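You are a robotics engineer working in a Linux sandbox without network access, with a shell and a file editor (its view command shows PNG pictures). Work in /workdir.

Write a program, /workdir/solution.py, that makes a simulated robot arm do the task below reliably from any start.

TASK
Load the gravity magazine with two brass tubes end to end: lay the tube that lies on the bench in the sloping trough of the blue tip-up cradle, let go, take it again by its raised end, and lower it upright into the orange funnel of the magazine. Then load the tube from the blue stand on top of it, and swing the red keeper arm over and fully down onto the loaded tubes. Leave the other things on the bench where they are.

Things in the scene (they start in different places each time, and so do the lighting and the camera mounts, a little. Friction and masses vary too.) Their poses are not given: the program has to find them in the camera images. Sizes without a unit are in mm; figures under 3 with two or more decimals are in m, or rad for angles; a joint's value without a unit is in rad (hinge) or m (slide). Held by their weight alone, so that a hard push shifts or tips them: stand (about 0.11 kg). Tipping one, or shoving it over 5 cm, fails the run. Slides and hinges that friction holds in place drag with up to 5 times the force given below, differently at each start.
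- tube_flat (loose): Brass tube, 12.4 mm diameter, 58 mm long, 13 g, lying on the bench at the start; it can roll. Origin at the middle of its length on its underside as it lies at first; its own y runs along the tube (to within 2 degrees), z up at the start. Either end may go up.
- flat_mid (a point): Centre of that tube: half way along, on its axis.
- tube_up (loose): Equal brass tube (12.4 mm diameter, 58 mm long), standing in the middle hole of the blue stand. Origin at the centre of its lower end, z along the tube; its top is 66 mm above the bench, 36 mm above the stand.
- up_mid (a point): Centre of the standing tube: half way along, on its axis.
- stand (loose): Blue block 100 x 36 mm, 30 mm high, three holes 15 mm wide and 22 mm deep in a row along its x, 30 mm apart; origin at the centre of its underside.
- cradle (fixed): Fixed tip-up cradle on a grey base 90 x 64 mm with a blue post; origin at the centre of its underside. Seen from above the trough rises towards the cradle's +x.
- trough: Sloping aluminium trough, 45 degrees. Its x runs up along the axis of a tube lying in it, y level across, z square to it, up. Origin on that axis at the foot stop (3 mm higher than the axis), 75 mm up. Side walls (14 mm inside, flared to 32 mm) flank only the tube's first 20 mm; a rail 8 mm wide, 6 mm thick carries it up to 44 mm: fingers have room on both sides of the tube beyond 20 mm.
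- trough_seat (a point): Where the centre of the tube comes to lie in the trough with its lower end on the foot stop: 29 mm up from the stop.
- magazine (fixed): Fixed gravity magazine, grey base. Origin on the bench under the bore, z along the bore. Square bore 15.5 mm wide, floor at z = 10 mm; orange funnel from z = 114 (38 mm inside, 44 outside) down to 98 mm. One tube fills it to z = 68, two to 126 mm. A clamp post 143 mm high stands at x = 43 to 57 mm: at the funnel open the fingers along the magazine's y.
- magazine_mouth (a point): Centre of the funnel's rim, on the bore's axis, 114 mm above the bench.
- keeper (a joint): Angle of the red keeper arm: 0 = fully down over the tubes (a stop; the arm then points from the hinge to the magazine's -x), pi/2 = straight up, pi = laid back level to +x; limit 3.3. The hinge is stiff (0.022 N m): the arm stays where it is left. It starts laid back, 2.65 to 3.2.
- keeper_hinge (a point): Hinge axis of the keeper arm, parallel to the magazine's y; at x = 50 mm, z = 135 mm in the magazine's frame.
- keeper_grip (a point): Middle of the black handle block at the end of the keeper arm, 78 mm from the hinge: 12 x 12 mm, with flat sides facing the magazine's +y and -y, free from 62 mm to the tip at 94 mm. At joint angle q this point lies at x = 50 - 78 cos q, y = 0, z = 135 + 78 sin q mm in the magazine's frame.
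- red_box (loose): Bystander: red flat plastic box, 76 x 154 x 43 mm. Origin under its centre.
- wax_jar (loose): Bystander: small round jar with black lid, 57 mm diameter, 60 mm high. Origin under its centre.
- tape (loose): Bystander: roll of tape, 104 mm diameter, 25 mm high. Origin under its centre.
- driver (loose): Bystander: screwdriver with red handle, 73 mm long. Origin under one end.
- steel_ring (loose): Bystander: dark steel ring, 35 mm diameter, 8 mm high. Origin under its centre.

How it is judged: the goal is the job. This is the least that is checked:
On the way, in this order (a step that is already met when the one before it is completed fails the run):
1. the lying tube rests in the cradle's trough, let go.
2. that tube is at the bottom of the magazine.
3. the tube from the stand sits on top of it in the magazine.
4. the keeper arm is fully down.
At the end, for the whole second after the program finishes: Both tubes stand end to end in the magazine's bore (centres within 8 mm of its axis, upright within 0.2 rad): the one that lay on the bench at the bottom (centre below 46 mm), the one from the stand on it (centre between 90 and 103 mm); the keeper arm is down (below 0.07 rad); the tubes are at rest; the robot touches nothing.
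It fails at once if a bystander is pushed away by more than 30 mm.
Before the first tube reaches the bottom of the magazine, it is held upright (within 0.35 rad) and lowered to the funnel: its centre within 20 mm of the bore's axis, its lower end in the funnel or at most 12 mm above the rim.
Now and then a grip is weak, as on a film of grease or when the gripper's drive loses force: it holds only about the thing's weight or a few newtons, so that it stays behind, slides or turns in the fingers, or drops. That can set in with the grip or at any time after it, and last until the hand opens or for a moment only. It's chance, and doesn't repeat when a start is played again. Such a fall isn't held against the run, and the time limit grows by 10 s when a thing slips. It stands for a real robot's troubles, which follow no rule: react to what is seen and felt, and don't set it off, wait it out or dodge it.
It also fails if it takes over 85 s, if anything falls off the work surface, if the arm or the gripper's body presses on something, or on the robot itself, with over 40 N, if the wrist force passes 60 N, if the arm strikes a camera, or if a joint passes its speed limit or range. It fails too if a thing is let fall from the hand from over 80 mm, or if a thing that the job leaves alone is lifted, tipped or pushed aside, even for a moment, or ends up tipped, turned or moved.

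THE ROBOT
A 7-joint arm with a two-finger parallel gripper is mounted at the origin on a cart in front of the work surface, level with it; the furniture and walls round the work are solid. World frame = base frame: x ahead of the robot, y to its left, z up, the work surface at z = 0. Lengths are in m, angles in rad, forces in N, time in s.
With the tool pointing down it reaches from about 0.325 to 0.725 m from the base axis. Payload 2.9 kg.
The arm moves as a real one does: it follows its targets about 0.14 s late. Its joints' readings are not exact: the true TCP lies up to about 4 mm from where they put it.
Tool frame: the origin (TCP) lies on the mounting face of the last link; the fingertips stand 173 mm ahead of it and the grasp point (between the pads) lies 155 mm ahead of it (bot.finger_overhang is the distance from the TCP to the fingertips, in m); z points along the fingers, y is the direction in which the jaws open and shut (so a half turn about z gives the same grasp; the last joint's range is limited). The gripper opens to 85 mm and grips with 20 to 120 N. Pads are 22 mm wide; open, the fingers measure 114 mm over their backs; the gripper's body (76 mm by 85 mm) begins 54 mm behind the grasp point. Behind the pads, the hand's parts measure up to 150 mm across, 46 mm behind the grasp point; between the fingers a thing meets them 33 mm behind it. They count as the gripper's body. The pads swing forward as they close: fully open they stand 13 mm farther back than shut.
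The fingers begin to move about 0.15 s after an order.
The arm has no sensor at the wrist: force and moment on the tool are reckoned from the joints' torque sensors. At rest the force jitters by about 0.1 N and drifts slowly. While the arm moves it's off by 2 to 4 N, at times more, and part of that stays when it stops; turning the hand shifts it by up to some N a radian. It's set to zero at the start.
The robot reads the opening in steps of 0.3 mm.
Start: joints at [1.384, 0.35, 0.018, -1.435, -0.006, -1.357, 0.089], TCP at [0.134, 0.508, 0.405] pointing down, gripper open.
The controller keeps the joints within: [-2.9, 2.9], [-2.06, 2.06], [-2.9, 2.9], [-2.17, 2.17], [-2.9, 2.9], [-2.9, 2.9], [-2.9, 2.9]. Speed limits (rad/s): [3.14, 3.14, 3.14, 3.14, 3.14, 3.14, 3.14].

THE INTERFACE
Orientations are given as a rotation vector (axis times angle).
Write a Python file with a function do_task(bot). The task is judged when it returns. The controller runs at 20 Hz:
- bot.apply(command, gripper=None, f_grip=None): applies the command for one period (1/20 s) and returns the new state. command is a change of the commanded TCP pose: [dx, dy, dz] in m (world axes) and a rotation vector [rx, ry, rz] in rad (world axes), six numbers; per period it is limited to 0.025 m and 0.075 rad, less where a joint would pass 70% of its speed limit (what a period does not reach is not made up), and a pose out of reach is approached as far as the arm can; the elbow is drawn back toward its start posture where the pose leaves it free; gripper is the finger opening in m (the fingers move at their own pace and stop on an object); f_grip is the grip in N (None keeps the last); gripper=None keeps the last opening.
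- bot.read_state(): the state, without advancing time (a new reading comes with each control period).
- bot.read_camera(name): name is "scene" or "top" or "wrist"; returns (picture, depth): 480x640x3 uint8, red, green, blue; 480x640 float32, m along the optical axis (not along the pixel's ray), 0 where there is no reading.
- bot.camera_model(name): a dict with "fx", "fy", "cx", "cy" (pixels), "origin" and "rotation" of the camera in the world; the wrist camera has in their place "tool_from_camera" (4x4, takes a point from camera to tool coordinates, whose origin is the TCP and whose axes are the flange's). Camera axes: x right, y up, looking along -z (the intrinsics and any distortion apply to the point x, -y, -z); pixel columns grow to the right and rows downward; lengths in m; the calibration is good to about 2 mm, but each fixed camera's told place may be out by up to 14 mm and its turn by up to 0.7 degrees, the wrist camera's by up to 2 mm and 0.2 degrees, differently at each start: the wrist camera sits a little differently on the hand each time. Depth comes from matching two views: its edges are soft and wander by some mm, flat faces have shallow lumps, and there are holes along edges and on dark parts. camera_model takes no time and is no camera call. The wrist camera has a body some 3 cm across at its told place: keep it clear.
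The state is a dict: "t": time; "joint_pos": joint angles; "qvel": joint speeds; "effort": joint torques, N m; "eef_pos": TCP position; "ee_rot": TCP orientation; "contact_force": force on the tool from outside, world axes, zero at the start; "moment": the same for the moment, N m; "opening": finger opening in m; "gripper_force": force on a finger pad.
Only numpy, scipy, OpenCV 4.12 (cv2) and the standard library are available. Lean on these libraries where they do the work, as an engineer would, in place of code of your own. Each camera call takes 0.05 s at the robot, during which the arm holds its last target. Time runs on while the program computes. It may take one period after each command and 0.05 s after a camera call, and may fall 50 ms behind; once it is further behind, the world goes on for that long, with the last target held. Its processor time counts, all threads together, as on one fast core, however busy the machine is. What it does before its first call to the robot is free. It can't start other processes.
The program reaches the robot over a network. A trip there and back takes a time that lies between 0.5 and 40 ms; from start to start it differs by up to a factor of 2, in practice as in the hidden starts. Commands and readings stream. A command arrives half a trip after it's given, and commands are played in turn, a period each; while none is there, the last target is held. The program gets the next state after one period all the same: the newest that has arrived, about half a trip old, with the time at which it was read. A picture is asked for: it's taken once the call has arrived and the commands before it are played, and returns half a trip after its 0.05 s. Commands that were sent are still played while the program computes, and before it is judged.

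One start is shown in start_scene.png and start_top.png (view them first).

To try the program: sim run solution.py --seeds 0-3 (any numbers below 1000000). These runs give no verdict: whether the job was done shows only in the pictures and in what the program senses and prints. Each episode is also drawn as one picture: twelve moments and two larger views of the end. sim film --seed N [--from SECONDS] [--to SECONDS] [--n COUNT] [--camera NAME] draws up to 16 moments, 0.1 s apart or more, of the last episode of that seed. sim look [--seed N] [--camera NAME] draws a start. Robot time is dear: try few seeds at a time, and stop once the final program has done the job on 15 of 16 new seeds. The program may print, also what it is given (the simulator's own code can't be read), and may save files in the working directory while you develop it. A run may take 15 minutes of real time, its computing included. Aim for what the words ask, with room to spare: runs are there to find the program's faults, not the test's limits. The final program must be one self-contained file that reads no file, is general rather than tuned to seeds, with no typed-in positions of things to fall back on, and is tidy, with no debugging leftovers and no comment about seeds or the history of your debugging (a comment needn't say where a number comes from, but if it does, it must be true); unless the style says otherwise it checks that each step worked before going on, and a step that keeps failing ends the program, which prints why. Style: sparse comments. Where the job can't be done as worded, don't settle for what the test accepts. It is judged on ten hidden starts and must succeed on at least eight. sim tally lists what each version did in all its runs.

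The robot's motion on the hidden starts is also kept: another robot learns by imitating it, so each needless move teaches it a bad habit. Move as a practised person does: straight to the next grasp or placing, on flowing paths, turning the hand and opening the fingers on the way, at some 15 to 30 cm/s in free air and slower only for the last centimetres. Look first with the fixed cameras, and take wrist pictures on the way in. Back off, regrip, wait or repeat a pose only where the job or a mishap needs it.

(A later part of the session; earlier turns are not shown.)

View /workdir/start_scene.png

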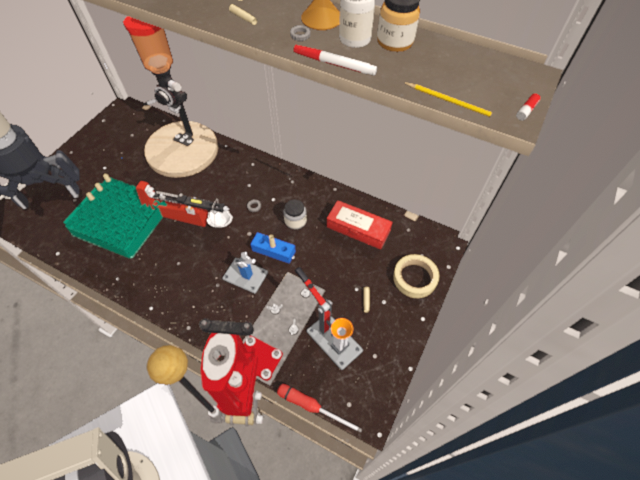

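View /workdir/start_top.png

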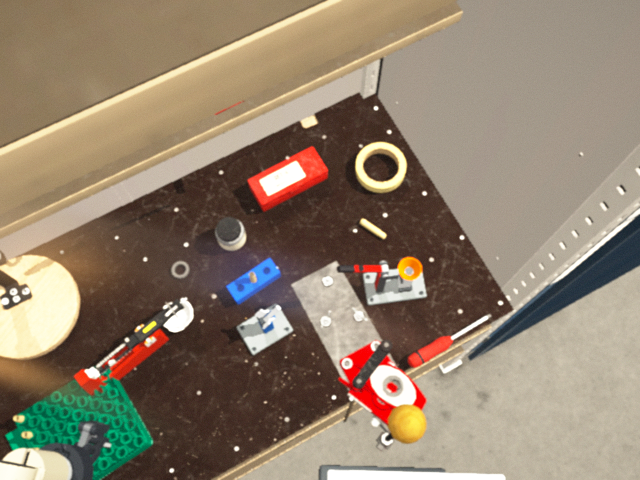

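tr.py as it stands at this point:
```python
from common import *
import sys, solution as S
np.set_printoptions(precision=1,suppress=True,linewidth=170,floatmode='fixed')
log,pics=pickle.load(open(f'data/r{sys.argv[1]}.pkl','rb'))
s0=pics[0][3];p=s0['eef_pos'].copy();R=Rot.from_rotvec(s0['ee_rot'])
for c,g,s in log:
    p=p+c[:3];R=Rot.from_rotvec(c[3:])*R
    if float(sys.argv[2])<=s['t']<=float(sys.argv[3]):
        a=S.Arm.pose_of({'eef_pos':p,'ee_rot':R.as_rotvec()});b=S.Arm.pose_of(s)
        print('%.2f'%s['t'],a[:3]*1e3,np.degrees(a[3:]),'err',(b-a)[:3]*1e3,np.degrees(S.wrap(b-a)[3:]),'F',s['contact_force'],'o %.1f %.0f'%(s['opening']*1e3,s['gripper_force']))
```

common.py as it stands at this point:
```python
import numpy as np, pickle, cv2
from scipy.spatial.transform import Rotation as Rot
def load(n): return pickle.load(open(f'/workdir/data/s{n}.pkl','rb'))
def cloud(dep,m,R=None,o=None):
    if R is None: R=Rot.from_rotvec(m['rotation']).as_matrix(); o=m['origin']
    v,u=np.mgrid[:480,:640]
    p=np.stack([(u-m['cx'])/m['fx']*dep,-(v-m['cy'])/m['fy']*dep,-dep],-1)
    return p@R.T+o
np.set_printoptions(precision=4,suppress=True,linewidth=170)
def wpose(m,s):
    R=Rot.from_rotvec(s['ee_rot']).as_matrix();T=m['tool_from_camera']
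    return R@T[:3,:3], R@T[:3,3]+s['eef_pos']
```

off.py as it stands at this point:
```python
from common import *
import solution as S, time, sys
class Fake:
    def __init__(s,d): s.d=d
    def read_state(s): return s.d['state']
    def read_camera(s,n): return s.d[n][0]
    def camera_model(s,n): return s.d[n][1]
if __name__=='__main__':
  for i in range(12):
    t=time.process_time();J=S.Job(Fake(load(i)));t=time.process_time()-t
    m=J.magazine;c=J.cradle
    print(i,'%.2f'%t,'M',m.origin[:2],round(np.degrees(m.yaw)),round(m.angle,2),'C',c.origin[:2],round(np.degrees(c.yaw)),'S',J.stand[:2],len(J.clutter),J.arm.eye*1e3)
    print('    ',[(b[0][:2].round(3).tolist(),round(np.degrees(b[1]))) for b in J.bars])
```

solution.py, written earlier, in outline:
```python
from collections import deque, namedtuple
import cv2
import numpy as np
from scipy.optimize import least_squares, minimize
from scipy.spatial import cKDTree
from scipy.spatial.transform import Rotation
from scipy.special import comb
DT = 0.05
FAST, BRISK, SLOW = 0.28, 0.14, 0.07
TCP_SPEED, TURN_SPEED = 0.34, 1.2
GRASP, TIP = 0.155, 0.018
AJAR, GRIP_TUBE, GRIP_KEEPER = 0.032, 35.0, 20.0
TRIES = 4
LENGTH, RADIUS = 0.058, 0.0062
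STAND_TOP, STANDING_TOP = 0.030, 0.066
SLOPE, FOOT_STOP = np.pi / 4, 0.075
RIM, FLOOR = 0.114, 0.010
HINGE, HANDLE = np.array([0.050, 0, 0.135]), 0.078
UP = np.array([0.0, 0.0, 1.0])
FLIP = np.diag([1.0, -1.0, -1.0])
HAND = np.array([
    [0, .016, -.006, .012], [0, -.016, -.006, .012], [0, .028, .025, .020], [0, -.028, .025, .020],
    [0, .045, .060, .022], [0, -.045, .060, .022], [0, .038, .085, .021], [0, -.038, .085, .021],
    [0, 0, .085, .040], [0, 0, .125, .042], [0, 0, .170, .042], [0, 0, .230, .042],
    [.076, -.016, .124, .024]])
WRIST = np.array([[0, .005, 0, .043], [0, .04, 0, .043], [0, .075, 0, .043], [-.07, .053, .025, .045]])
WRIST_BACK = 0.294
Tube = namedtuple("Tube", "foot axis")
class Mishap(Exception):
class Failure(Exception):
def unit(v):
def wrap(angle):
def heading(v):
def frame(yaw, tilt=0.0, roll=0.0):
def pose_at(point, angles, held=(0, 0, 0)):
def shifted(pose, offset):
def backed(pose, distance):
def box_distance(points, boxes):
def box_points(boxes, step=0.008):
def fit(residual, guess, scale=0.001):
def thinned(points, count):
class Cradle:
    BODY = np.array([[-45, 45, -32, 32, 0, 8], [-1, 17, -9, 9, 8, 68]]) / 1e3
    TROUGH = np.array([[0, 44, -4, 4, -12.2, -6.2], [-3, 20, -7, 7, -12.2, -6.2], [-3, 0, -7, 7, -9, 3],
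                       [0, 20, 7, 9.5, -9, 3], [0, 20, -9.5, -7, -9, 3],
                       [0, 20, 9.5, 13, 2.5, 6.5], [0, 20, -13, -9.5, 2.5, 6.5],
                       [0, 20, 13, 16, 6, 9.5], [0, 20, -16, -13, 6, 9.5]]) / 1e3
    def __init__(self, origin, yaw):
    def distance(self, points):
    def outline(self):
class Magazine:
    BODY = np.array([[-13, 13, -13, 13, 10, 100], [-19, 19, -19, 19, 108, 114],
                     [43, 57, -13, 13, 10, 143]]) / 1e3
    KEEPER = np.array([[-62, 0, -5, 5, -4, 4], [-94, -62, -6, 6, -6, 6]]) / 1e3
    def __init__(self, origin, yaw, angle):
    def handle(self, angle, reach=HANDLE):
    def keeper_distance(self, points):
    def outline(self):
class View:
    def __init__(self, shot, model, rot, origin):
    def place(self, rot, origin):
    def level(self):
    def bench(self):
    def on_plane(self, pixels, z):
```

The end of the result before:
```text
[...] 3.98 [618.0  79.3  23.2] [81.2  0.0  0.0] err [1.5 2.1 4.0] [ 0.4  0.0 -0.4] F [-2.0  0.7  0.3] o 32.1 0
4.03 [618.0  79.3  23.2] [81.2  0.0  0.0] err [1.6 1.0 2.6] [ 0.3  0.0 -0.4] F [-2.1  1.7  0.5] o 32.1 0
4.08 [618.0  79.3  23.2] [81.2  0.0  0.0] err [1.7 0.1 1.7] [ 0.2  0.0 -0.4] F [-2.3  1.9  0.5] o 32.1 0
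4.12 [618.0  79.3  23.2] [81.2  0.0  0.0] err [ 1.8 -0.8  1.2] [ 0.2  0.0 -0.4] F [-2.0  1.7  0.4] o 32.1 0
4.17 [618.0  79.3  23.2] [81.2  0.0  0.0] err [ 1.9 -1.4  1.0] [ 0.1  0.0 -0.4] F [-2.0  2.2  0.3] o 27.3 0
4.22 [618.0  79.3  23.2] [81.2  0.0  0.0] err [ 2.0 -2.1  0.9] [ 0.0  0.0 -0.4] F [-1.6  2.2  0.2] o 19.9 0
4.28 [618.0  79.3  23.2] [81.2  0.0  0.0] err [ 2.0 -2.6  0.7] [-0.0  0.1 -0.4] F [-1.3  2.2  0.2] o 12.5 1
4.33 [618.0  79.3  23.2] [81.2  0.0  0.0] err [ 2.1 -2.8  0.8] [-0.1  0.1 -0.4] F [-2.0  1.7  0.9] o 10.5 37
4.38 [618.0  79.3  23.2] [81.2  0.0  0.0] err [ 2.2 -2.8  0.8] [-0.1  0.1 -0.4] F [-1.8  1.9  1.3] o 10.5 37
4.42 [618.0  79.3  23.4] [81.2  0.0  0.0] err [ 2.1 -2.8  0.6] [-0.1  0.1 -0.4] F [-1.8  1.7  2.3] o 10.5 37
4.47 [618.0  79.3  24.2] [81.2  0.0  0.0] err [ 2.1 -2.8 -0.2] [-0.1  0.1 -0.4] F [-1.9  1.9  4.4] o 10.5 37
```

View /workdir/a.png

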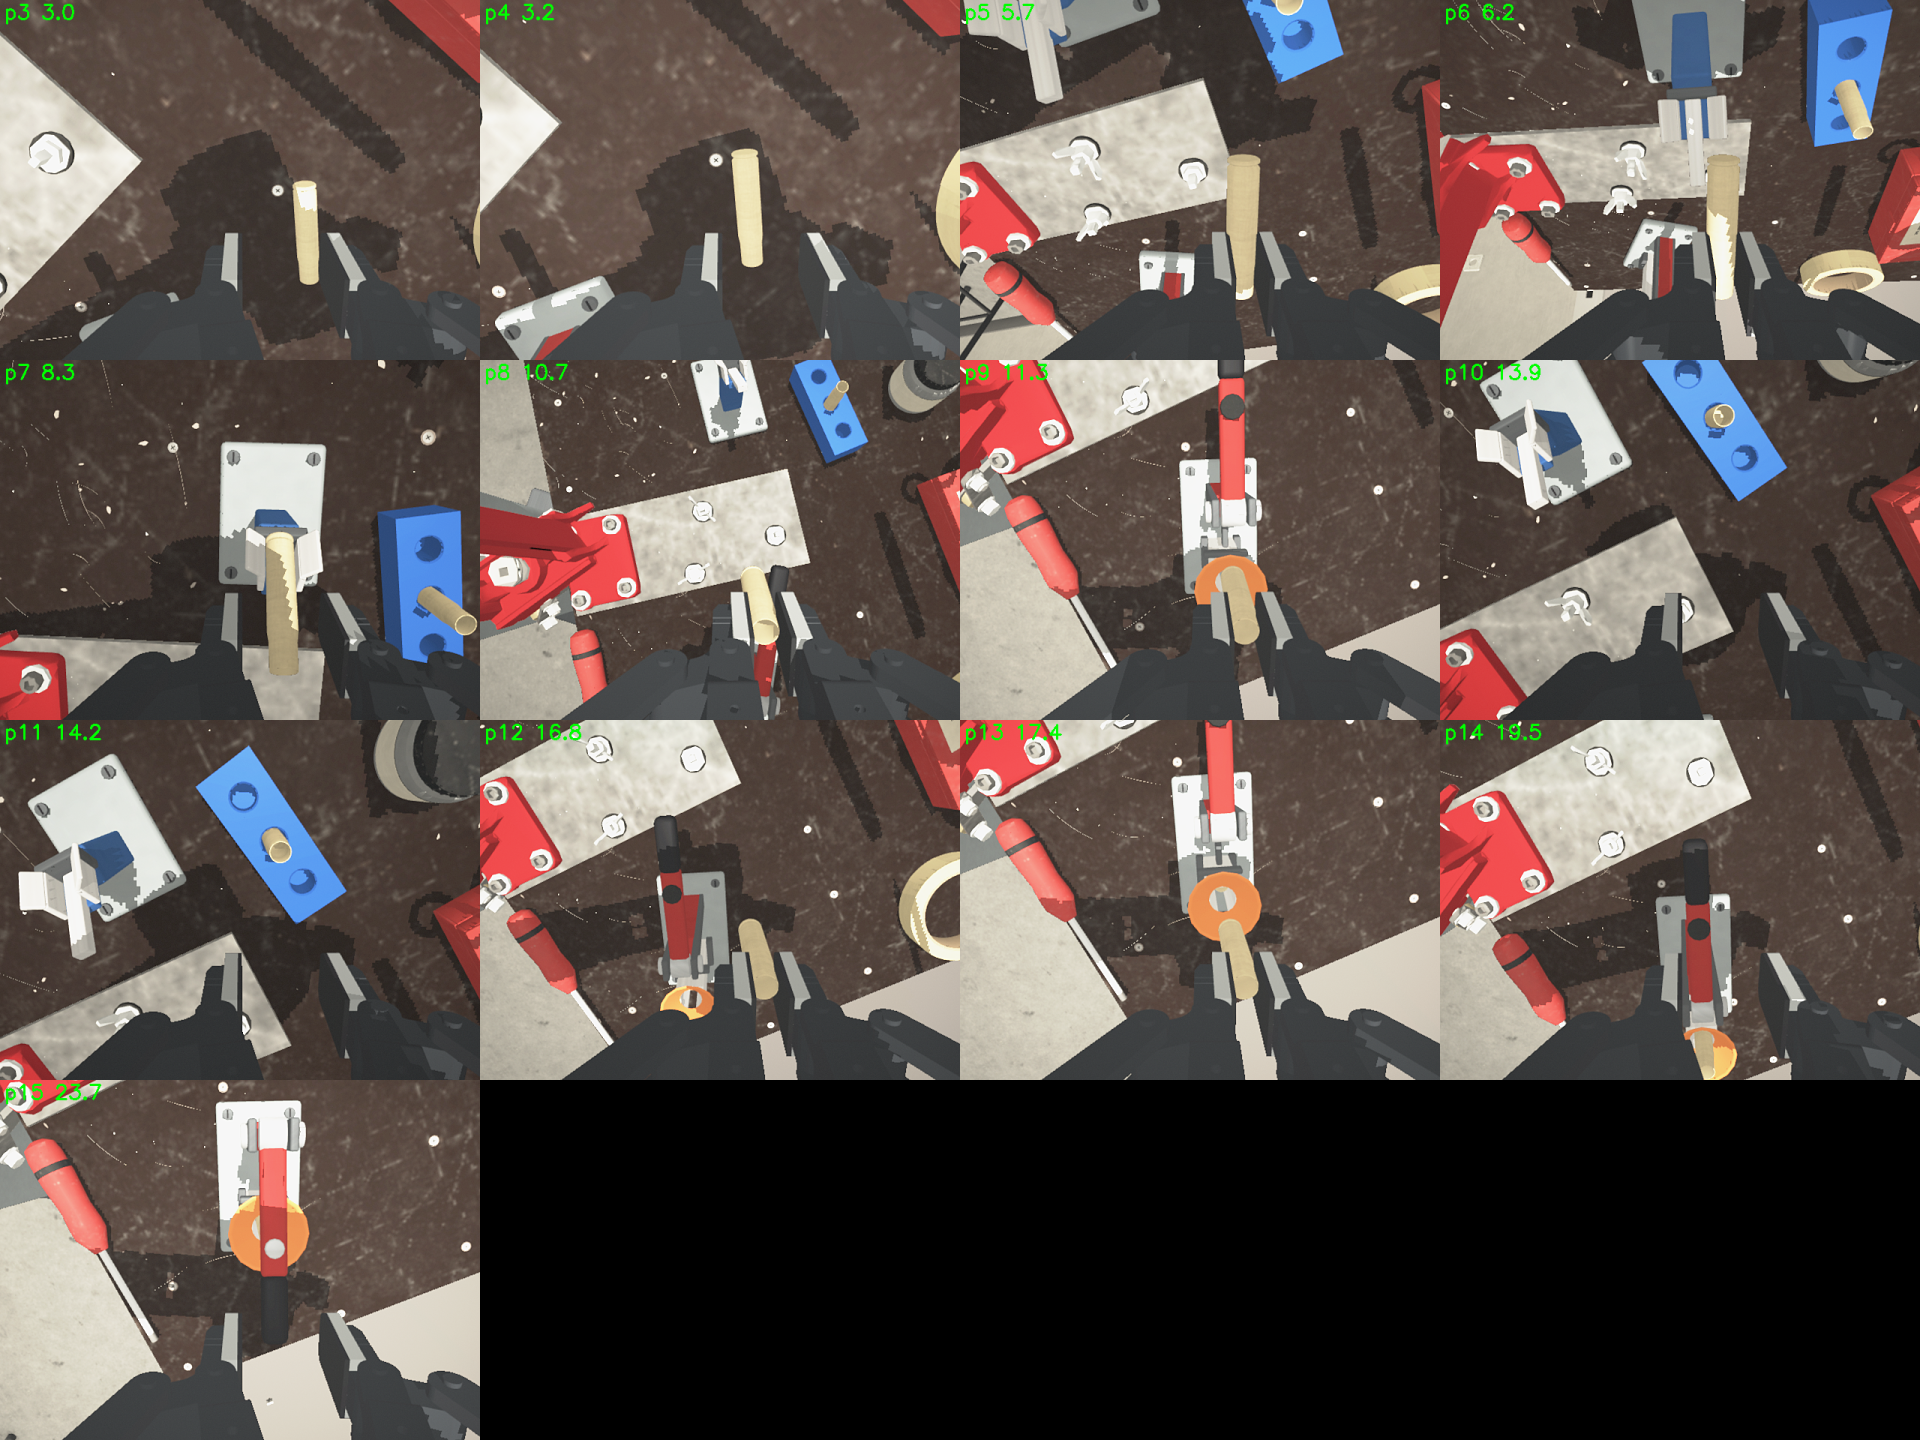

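```bash
cd /workdir; python3 tr.py 0 8.6 11.3 | awk 'NR%2' | cut -c1-150; cat > rep.py <<'E'
from common import *
import solution as S
from off import Fake
class Rep:
    def __init__(s,n):
        s.log,s.pics=pickle.load(open(f'data/r{n}.pkl','rb'))
        P=s.pics;s.J=S.Job(Fake({'state':P[0][3],**{p[0]:(p[1],p[2]) for p in P[:3]}}))
    def view(s,i):
        p=s.pics[i];st=[p[3],p[4]]
        class B:
            def read_state(_): return st.pop(0)
            def read_camera(_,n): return p[1]
        s.J.arm.bot=B();return s.J.arm.look()
E
python3 - <<'E'
from rep import *
r=Rep(0);ims=[]
for i in (6,8,9,12,13):
    v,pose=r.view(i);P=(v.points.reshape(-1,3)-pose[:3])@S.frame(*pose[3:])*1e3;C=v.rgb.reshape(-1,3);ok=v.solid.ravel()
    im=np.zeros((700,480,3),np.uint8)
    k=(abs(P[:,1])<9)
    x=(180+P[:,0]*6).astype(int);y=(150-P[:,2]*6).astype(int);k&=(x>=0)&(x<480)&(y>=0)&(y<700)
    for t in range(-90,30,10): cv2.line(im,(0,150-t*6),(480,150-t*6),(0,70,0));cv2.putText(im,str(t),(0,150-t*6),0,.4,(0,255,255));cv2.line(im,(180-t*6,0),(180-t*6,700),(0,70,0))
    im[y[k&~ok],x[k&~ok]]=(255,0,0);im[y[k&ok],x[k&ok]]=np.maximum(C[k&ok][:,::-1],70);ims.append(im)
cv2.imwrite('a.png',np.hstack(ims[:4]))
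# response model
s0=r.pics[0][3];p=s0['eef_pos']+np.cumsum([c[:3] for c,_,_ in r.log],0);m=np.array([s['eef_pos'] for _,_,s in r.log]);t=np.array([s['t'] for _,_,s in r.log])
tt=np.arange(t[0],20,.05);P=np.array([p[np.minimum(np.searchsorted(t,x-1e-6),len(t)-1)] for x in tt]);M=np.array([np.interp(tt,t,m[:,k]) for k in range(3)]).T
for ax in range(3):
    N=14;A=np.array([np.r_[P[i-N+1:i+1,ax][::-1]-P[i,ax],1] for i in range(N,len(P))]);b=M[N:,ax]-P[N:,ax]
    w=np.linalg.solve(A.T@A+1e-5*np.eye(N+1),A.T@b);print(w.round(3),np.std(A@w-b)*1e3)
E
```

View /workdir/a.png

```text
8.61 [431.7 265.4 118.1] [122.5 -38.2  -0.0] err [-1.3  0.2 -2.1] [0.2 9.8 0.0] F [-6.0 -5.8  2.3] o 32.1 0
8.71 [432.2 263.3 117.9] [122.5 -42.5  -0.0] err [ 0.9 -5.0 -3.1] [-0.5  8.2  0.2] F [-7.5 -0.4  4.8] o 32.1 0
8.81 [432.5 262.3 117.8] [122.5 -44.6  -0.0] err [  3.7 -10.6  -4.0] [-1.1  5.5  0.2] F [-5.9 -2.3  4.6] o 32.1 0
8.91 [432.6 262.1 117.8] [122.5 -45.0  -0.0] err [  3.4 -10.2  -3.7] [-1.0  2.8  0.1] F [-6.1 -2.2  5.0] o 32.1 0
9.01 [432.6 262.1 117.8] [122.5 -45.0  -0.0] err [ 3.0 -7.1 -2.1] [-0.6  1.2 -0.1] F [-6.7 -3.8  5.4] o 32.1 0
9.11 [432.6 262.1 117.8] [122.5 -45.0  -0.0] err [ 2.3 -3.8 -0.8] [-0.2  0.6 -0.3] F [-6.8 -4.6  4.8] o 27.3 0
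9.21 [432.6 262.1 117.8] [122.5 -45.0  -0.0] err [ 1.8 -1.9 -0.2] [ 0.0  0.3 -0.4] F [-6.8 -4.8  5.5] o 12.5 0
9.31 [432.6 262.1 117.8] [122.5 -45.0  -0.0] err [ 2.1 -1.5  0.1] [ 0.1  0.3 -0.5] F [-6.1 -5.9  6.6] o 10.5 36
9.41 [432.4 262.3 118.8] [122.5 -45.0  -0.0] err [ 2.2 -1.5 -0.8] [ 0.2  0.2 -0.5] F [-5.9 -5.3  6.1] o 10.5 36
9.51 [431.7 263.4 124.0] [122.5 -45.0  -0.0] err [ 2.3 -1.7 -5.6] [ 0.1  0.1 -0.4] F [-5.5 -5.3  5.5] o 11.6 14
9.61 [430.9 265.0 135.0] [122.3 -44.7  -0.0] err [  1.8  -2.3 -15.2] [-0.0 -0.4  0.0] F [-6.0 -4.5  4.0] o 11.6 12
9.71 [432.6 263.1 151.4] [121.3 -43.3  -0.1] err [ -0.3   0.1 -23.1] [ 0.6 -1.7  0.2] F [-6.4 -4.7  3.2] o 11.6 12
9.81 [438.5 254.3 172.0] [119.4 -40.6  -0.2] err [ -5.3  11.0 -27.6] [ 2.0 -3.6 -0.0] F [-5.8 -3.0  4.7] o 11.6 12
9.91 [446.3 239.2 193.2] [117.3 -37.5  -0.3] err [-10.3  23.0 -29.7] [ 3.1 -4.5 -0.1] F [-6.3 -2.4  5.2] o 11.6 12
10.01 [453.8 220.1 211.9] [115.3 -34.7  -0.3] err [-13.0  35.0 -26.9] [ 3.9 -4.8 -0.3] F [-7.9  0.0  3.8] o 11.6 12
10.11 [460.3 198.3 227.9] [113.5 -31.9  -0.4] err [-11.5  38.9 -23.7] [ 3.7 -4.5 -0.3] F [-6.2  0.4  5.3] o 11.6 12
10.21 [465.8 174.4 241.0] [111.7 -29.3  -0.4] err [ -9.8  41.7 -20.0] [ 3.4 -4.4 -0.3] F [-6.4 -0.9  3.0] o 11.6 12
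10.31 [470.5 148.9 251.0] [110.0 -26.6  -0.3] err [ -8.4  45.1 -15.7] [ 3.4 -4.4 -0.4] F [-5.5 -0.6  3.9] o 11.6 12
10.41 [474.6 122.2 257.4] [108.3 -23.8  -0.2] err [ -7.1  48.0 -11.0] [ 3.5 -4.4 -0.5] F [-5.7  1.0  3.3] o 11.6 12
10.51 [478.3  94.8 259.8] [106.5 -20.9  -0.2] err [-6.2 50.6 -5.5] [ 3.7 -4.7 -0.5] F [-5.9  1.8  3.2] o 11.6 12
10.61 [482.3  67.6 257.5] [104.6 -17.7  -0.1] err [-5.6 50.7  0.7] [ 3.8 -5.0 -0.5] F [-4.4  0.6  3.5] o 11.6 12
10.77 [487.0  41.8 249.7] [102.6 -14.2   0.0] err [-2.9 34.4  8.0] [ 2.8 -3.9 -0.5] F [-5.9  1.1  2.6] o 11.6 12
10.87 [492.9  20.0 236.3] [100.4 -10.6   0.1] err [-3.9 34.0 18.5] [ 3.1 -5.0 -0.7] F [-5.7  1.2  3.5] o 11.6 12
10.97 [499.2   4.5 219.2] [98.3 -7.5  0.1] err [-4.8 31.0 27.7] [ 3.1 -5.3 -1.0] F [-4.0  3.9  2.3] o 11.6 12
11.07 [504.7  -4.2 202.2] [96.5 -5.2  0.1] err [-4.3 23.3 30.0] [ 2.8 -4.5 -0.9] F [-4.8  0.4  1.5] o 11.6 12
11.17 [508.3  -7.8 188.3] [95.2 -3.7  0.0] err [-2.1 17.1 27.1] [ 2.3 -3.6 -0.9] F [-5.0  0.5  0.2] o 11.6 12
11.27 [509.8  -8.8 178.4] [94.5 -2.9  0.0] err [ 0.7 11.9 22.0] [ 1.4 -2.6 -0.8] F [-5.2  0.3  0.6] o 11.6 12
[ 0.     0.029  0.238  0.315  0.232  0.124  0.017 -0.04  -0.012  0.049  0.028  0.035  0.1   -0.142  0.001] 1.274758401007594
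[ 0.     0.101  0.277  0.383  0.361  0.166  0.01  -0.049 -0.075 -0.043 -0.019  0.032  0.14  -0.104 -0.   ] 3.185381409577332
[ 0.     0.353  0.322  0.211  0.189  0.064  0.077  0.058  0.001 -0.008 -0.049  0.023  0.09  -0.052  0.001] 2.3806013097709373
```

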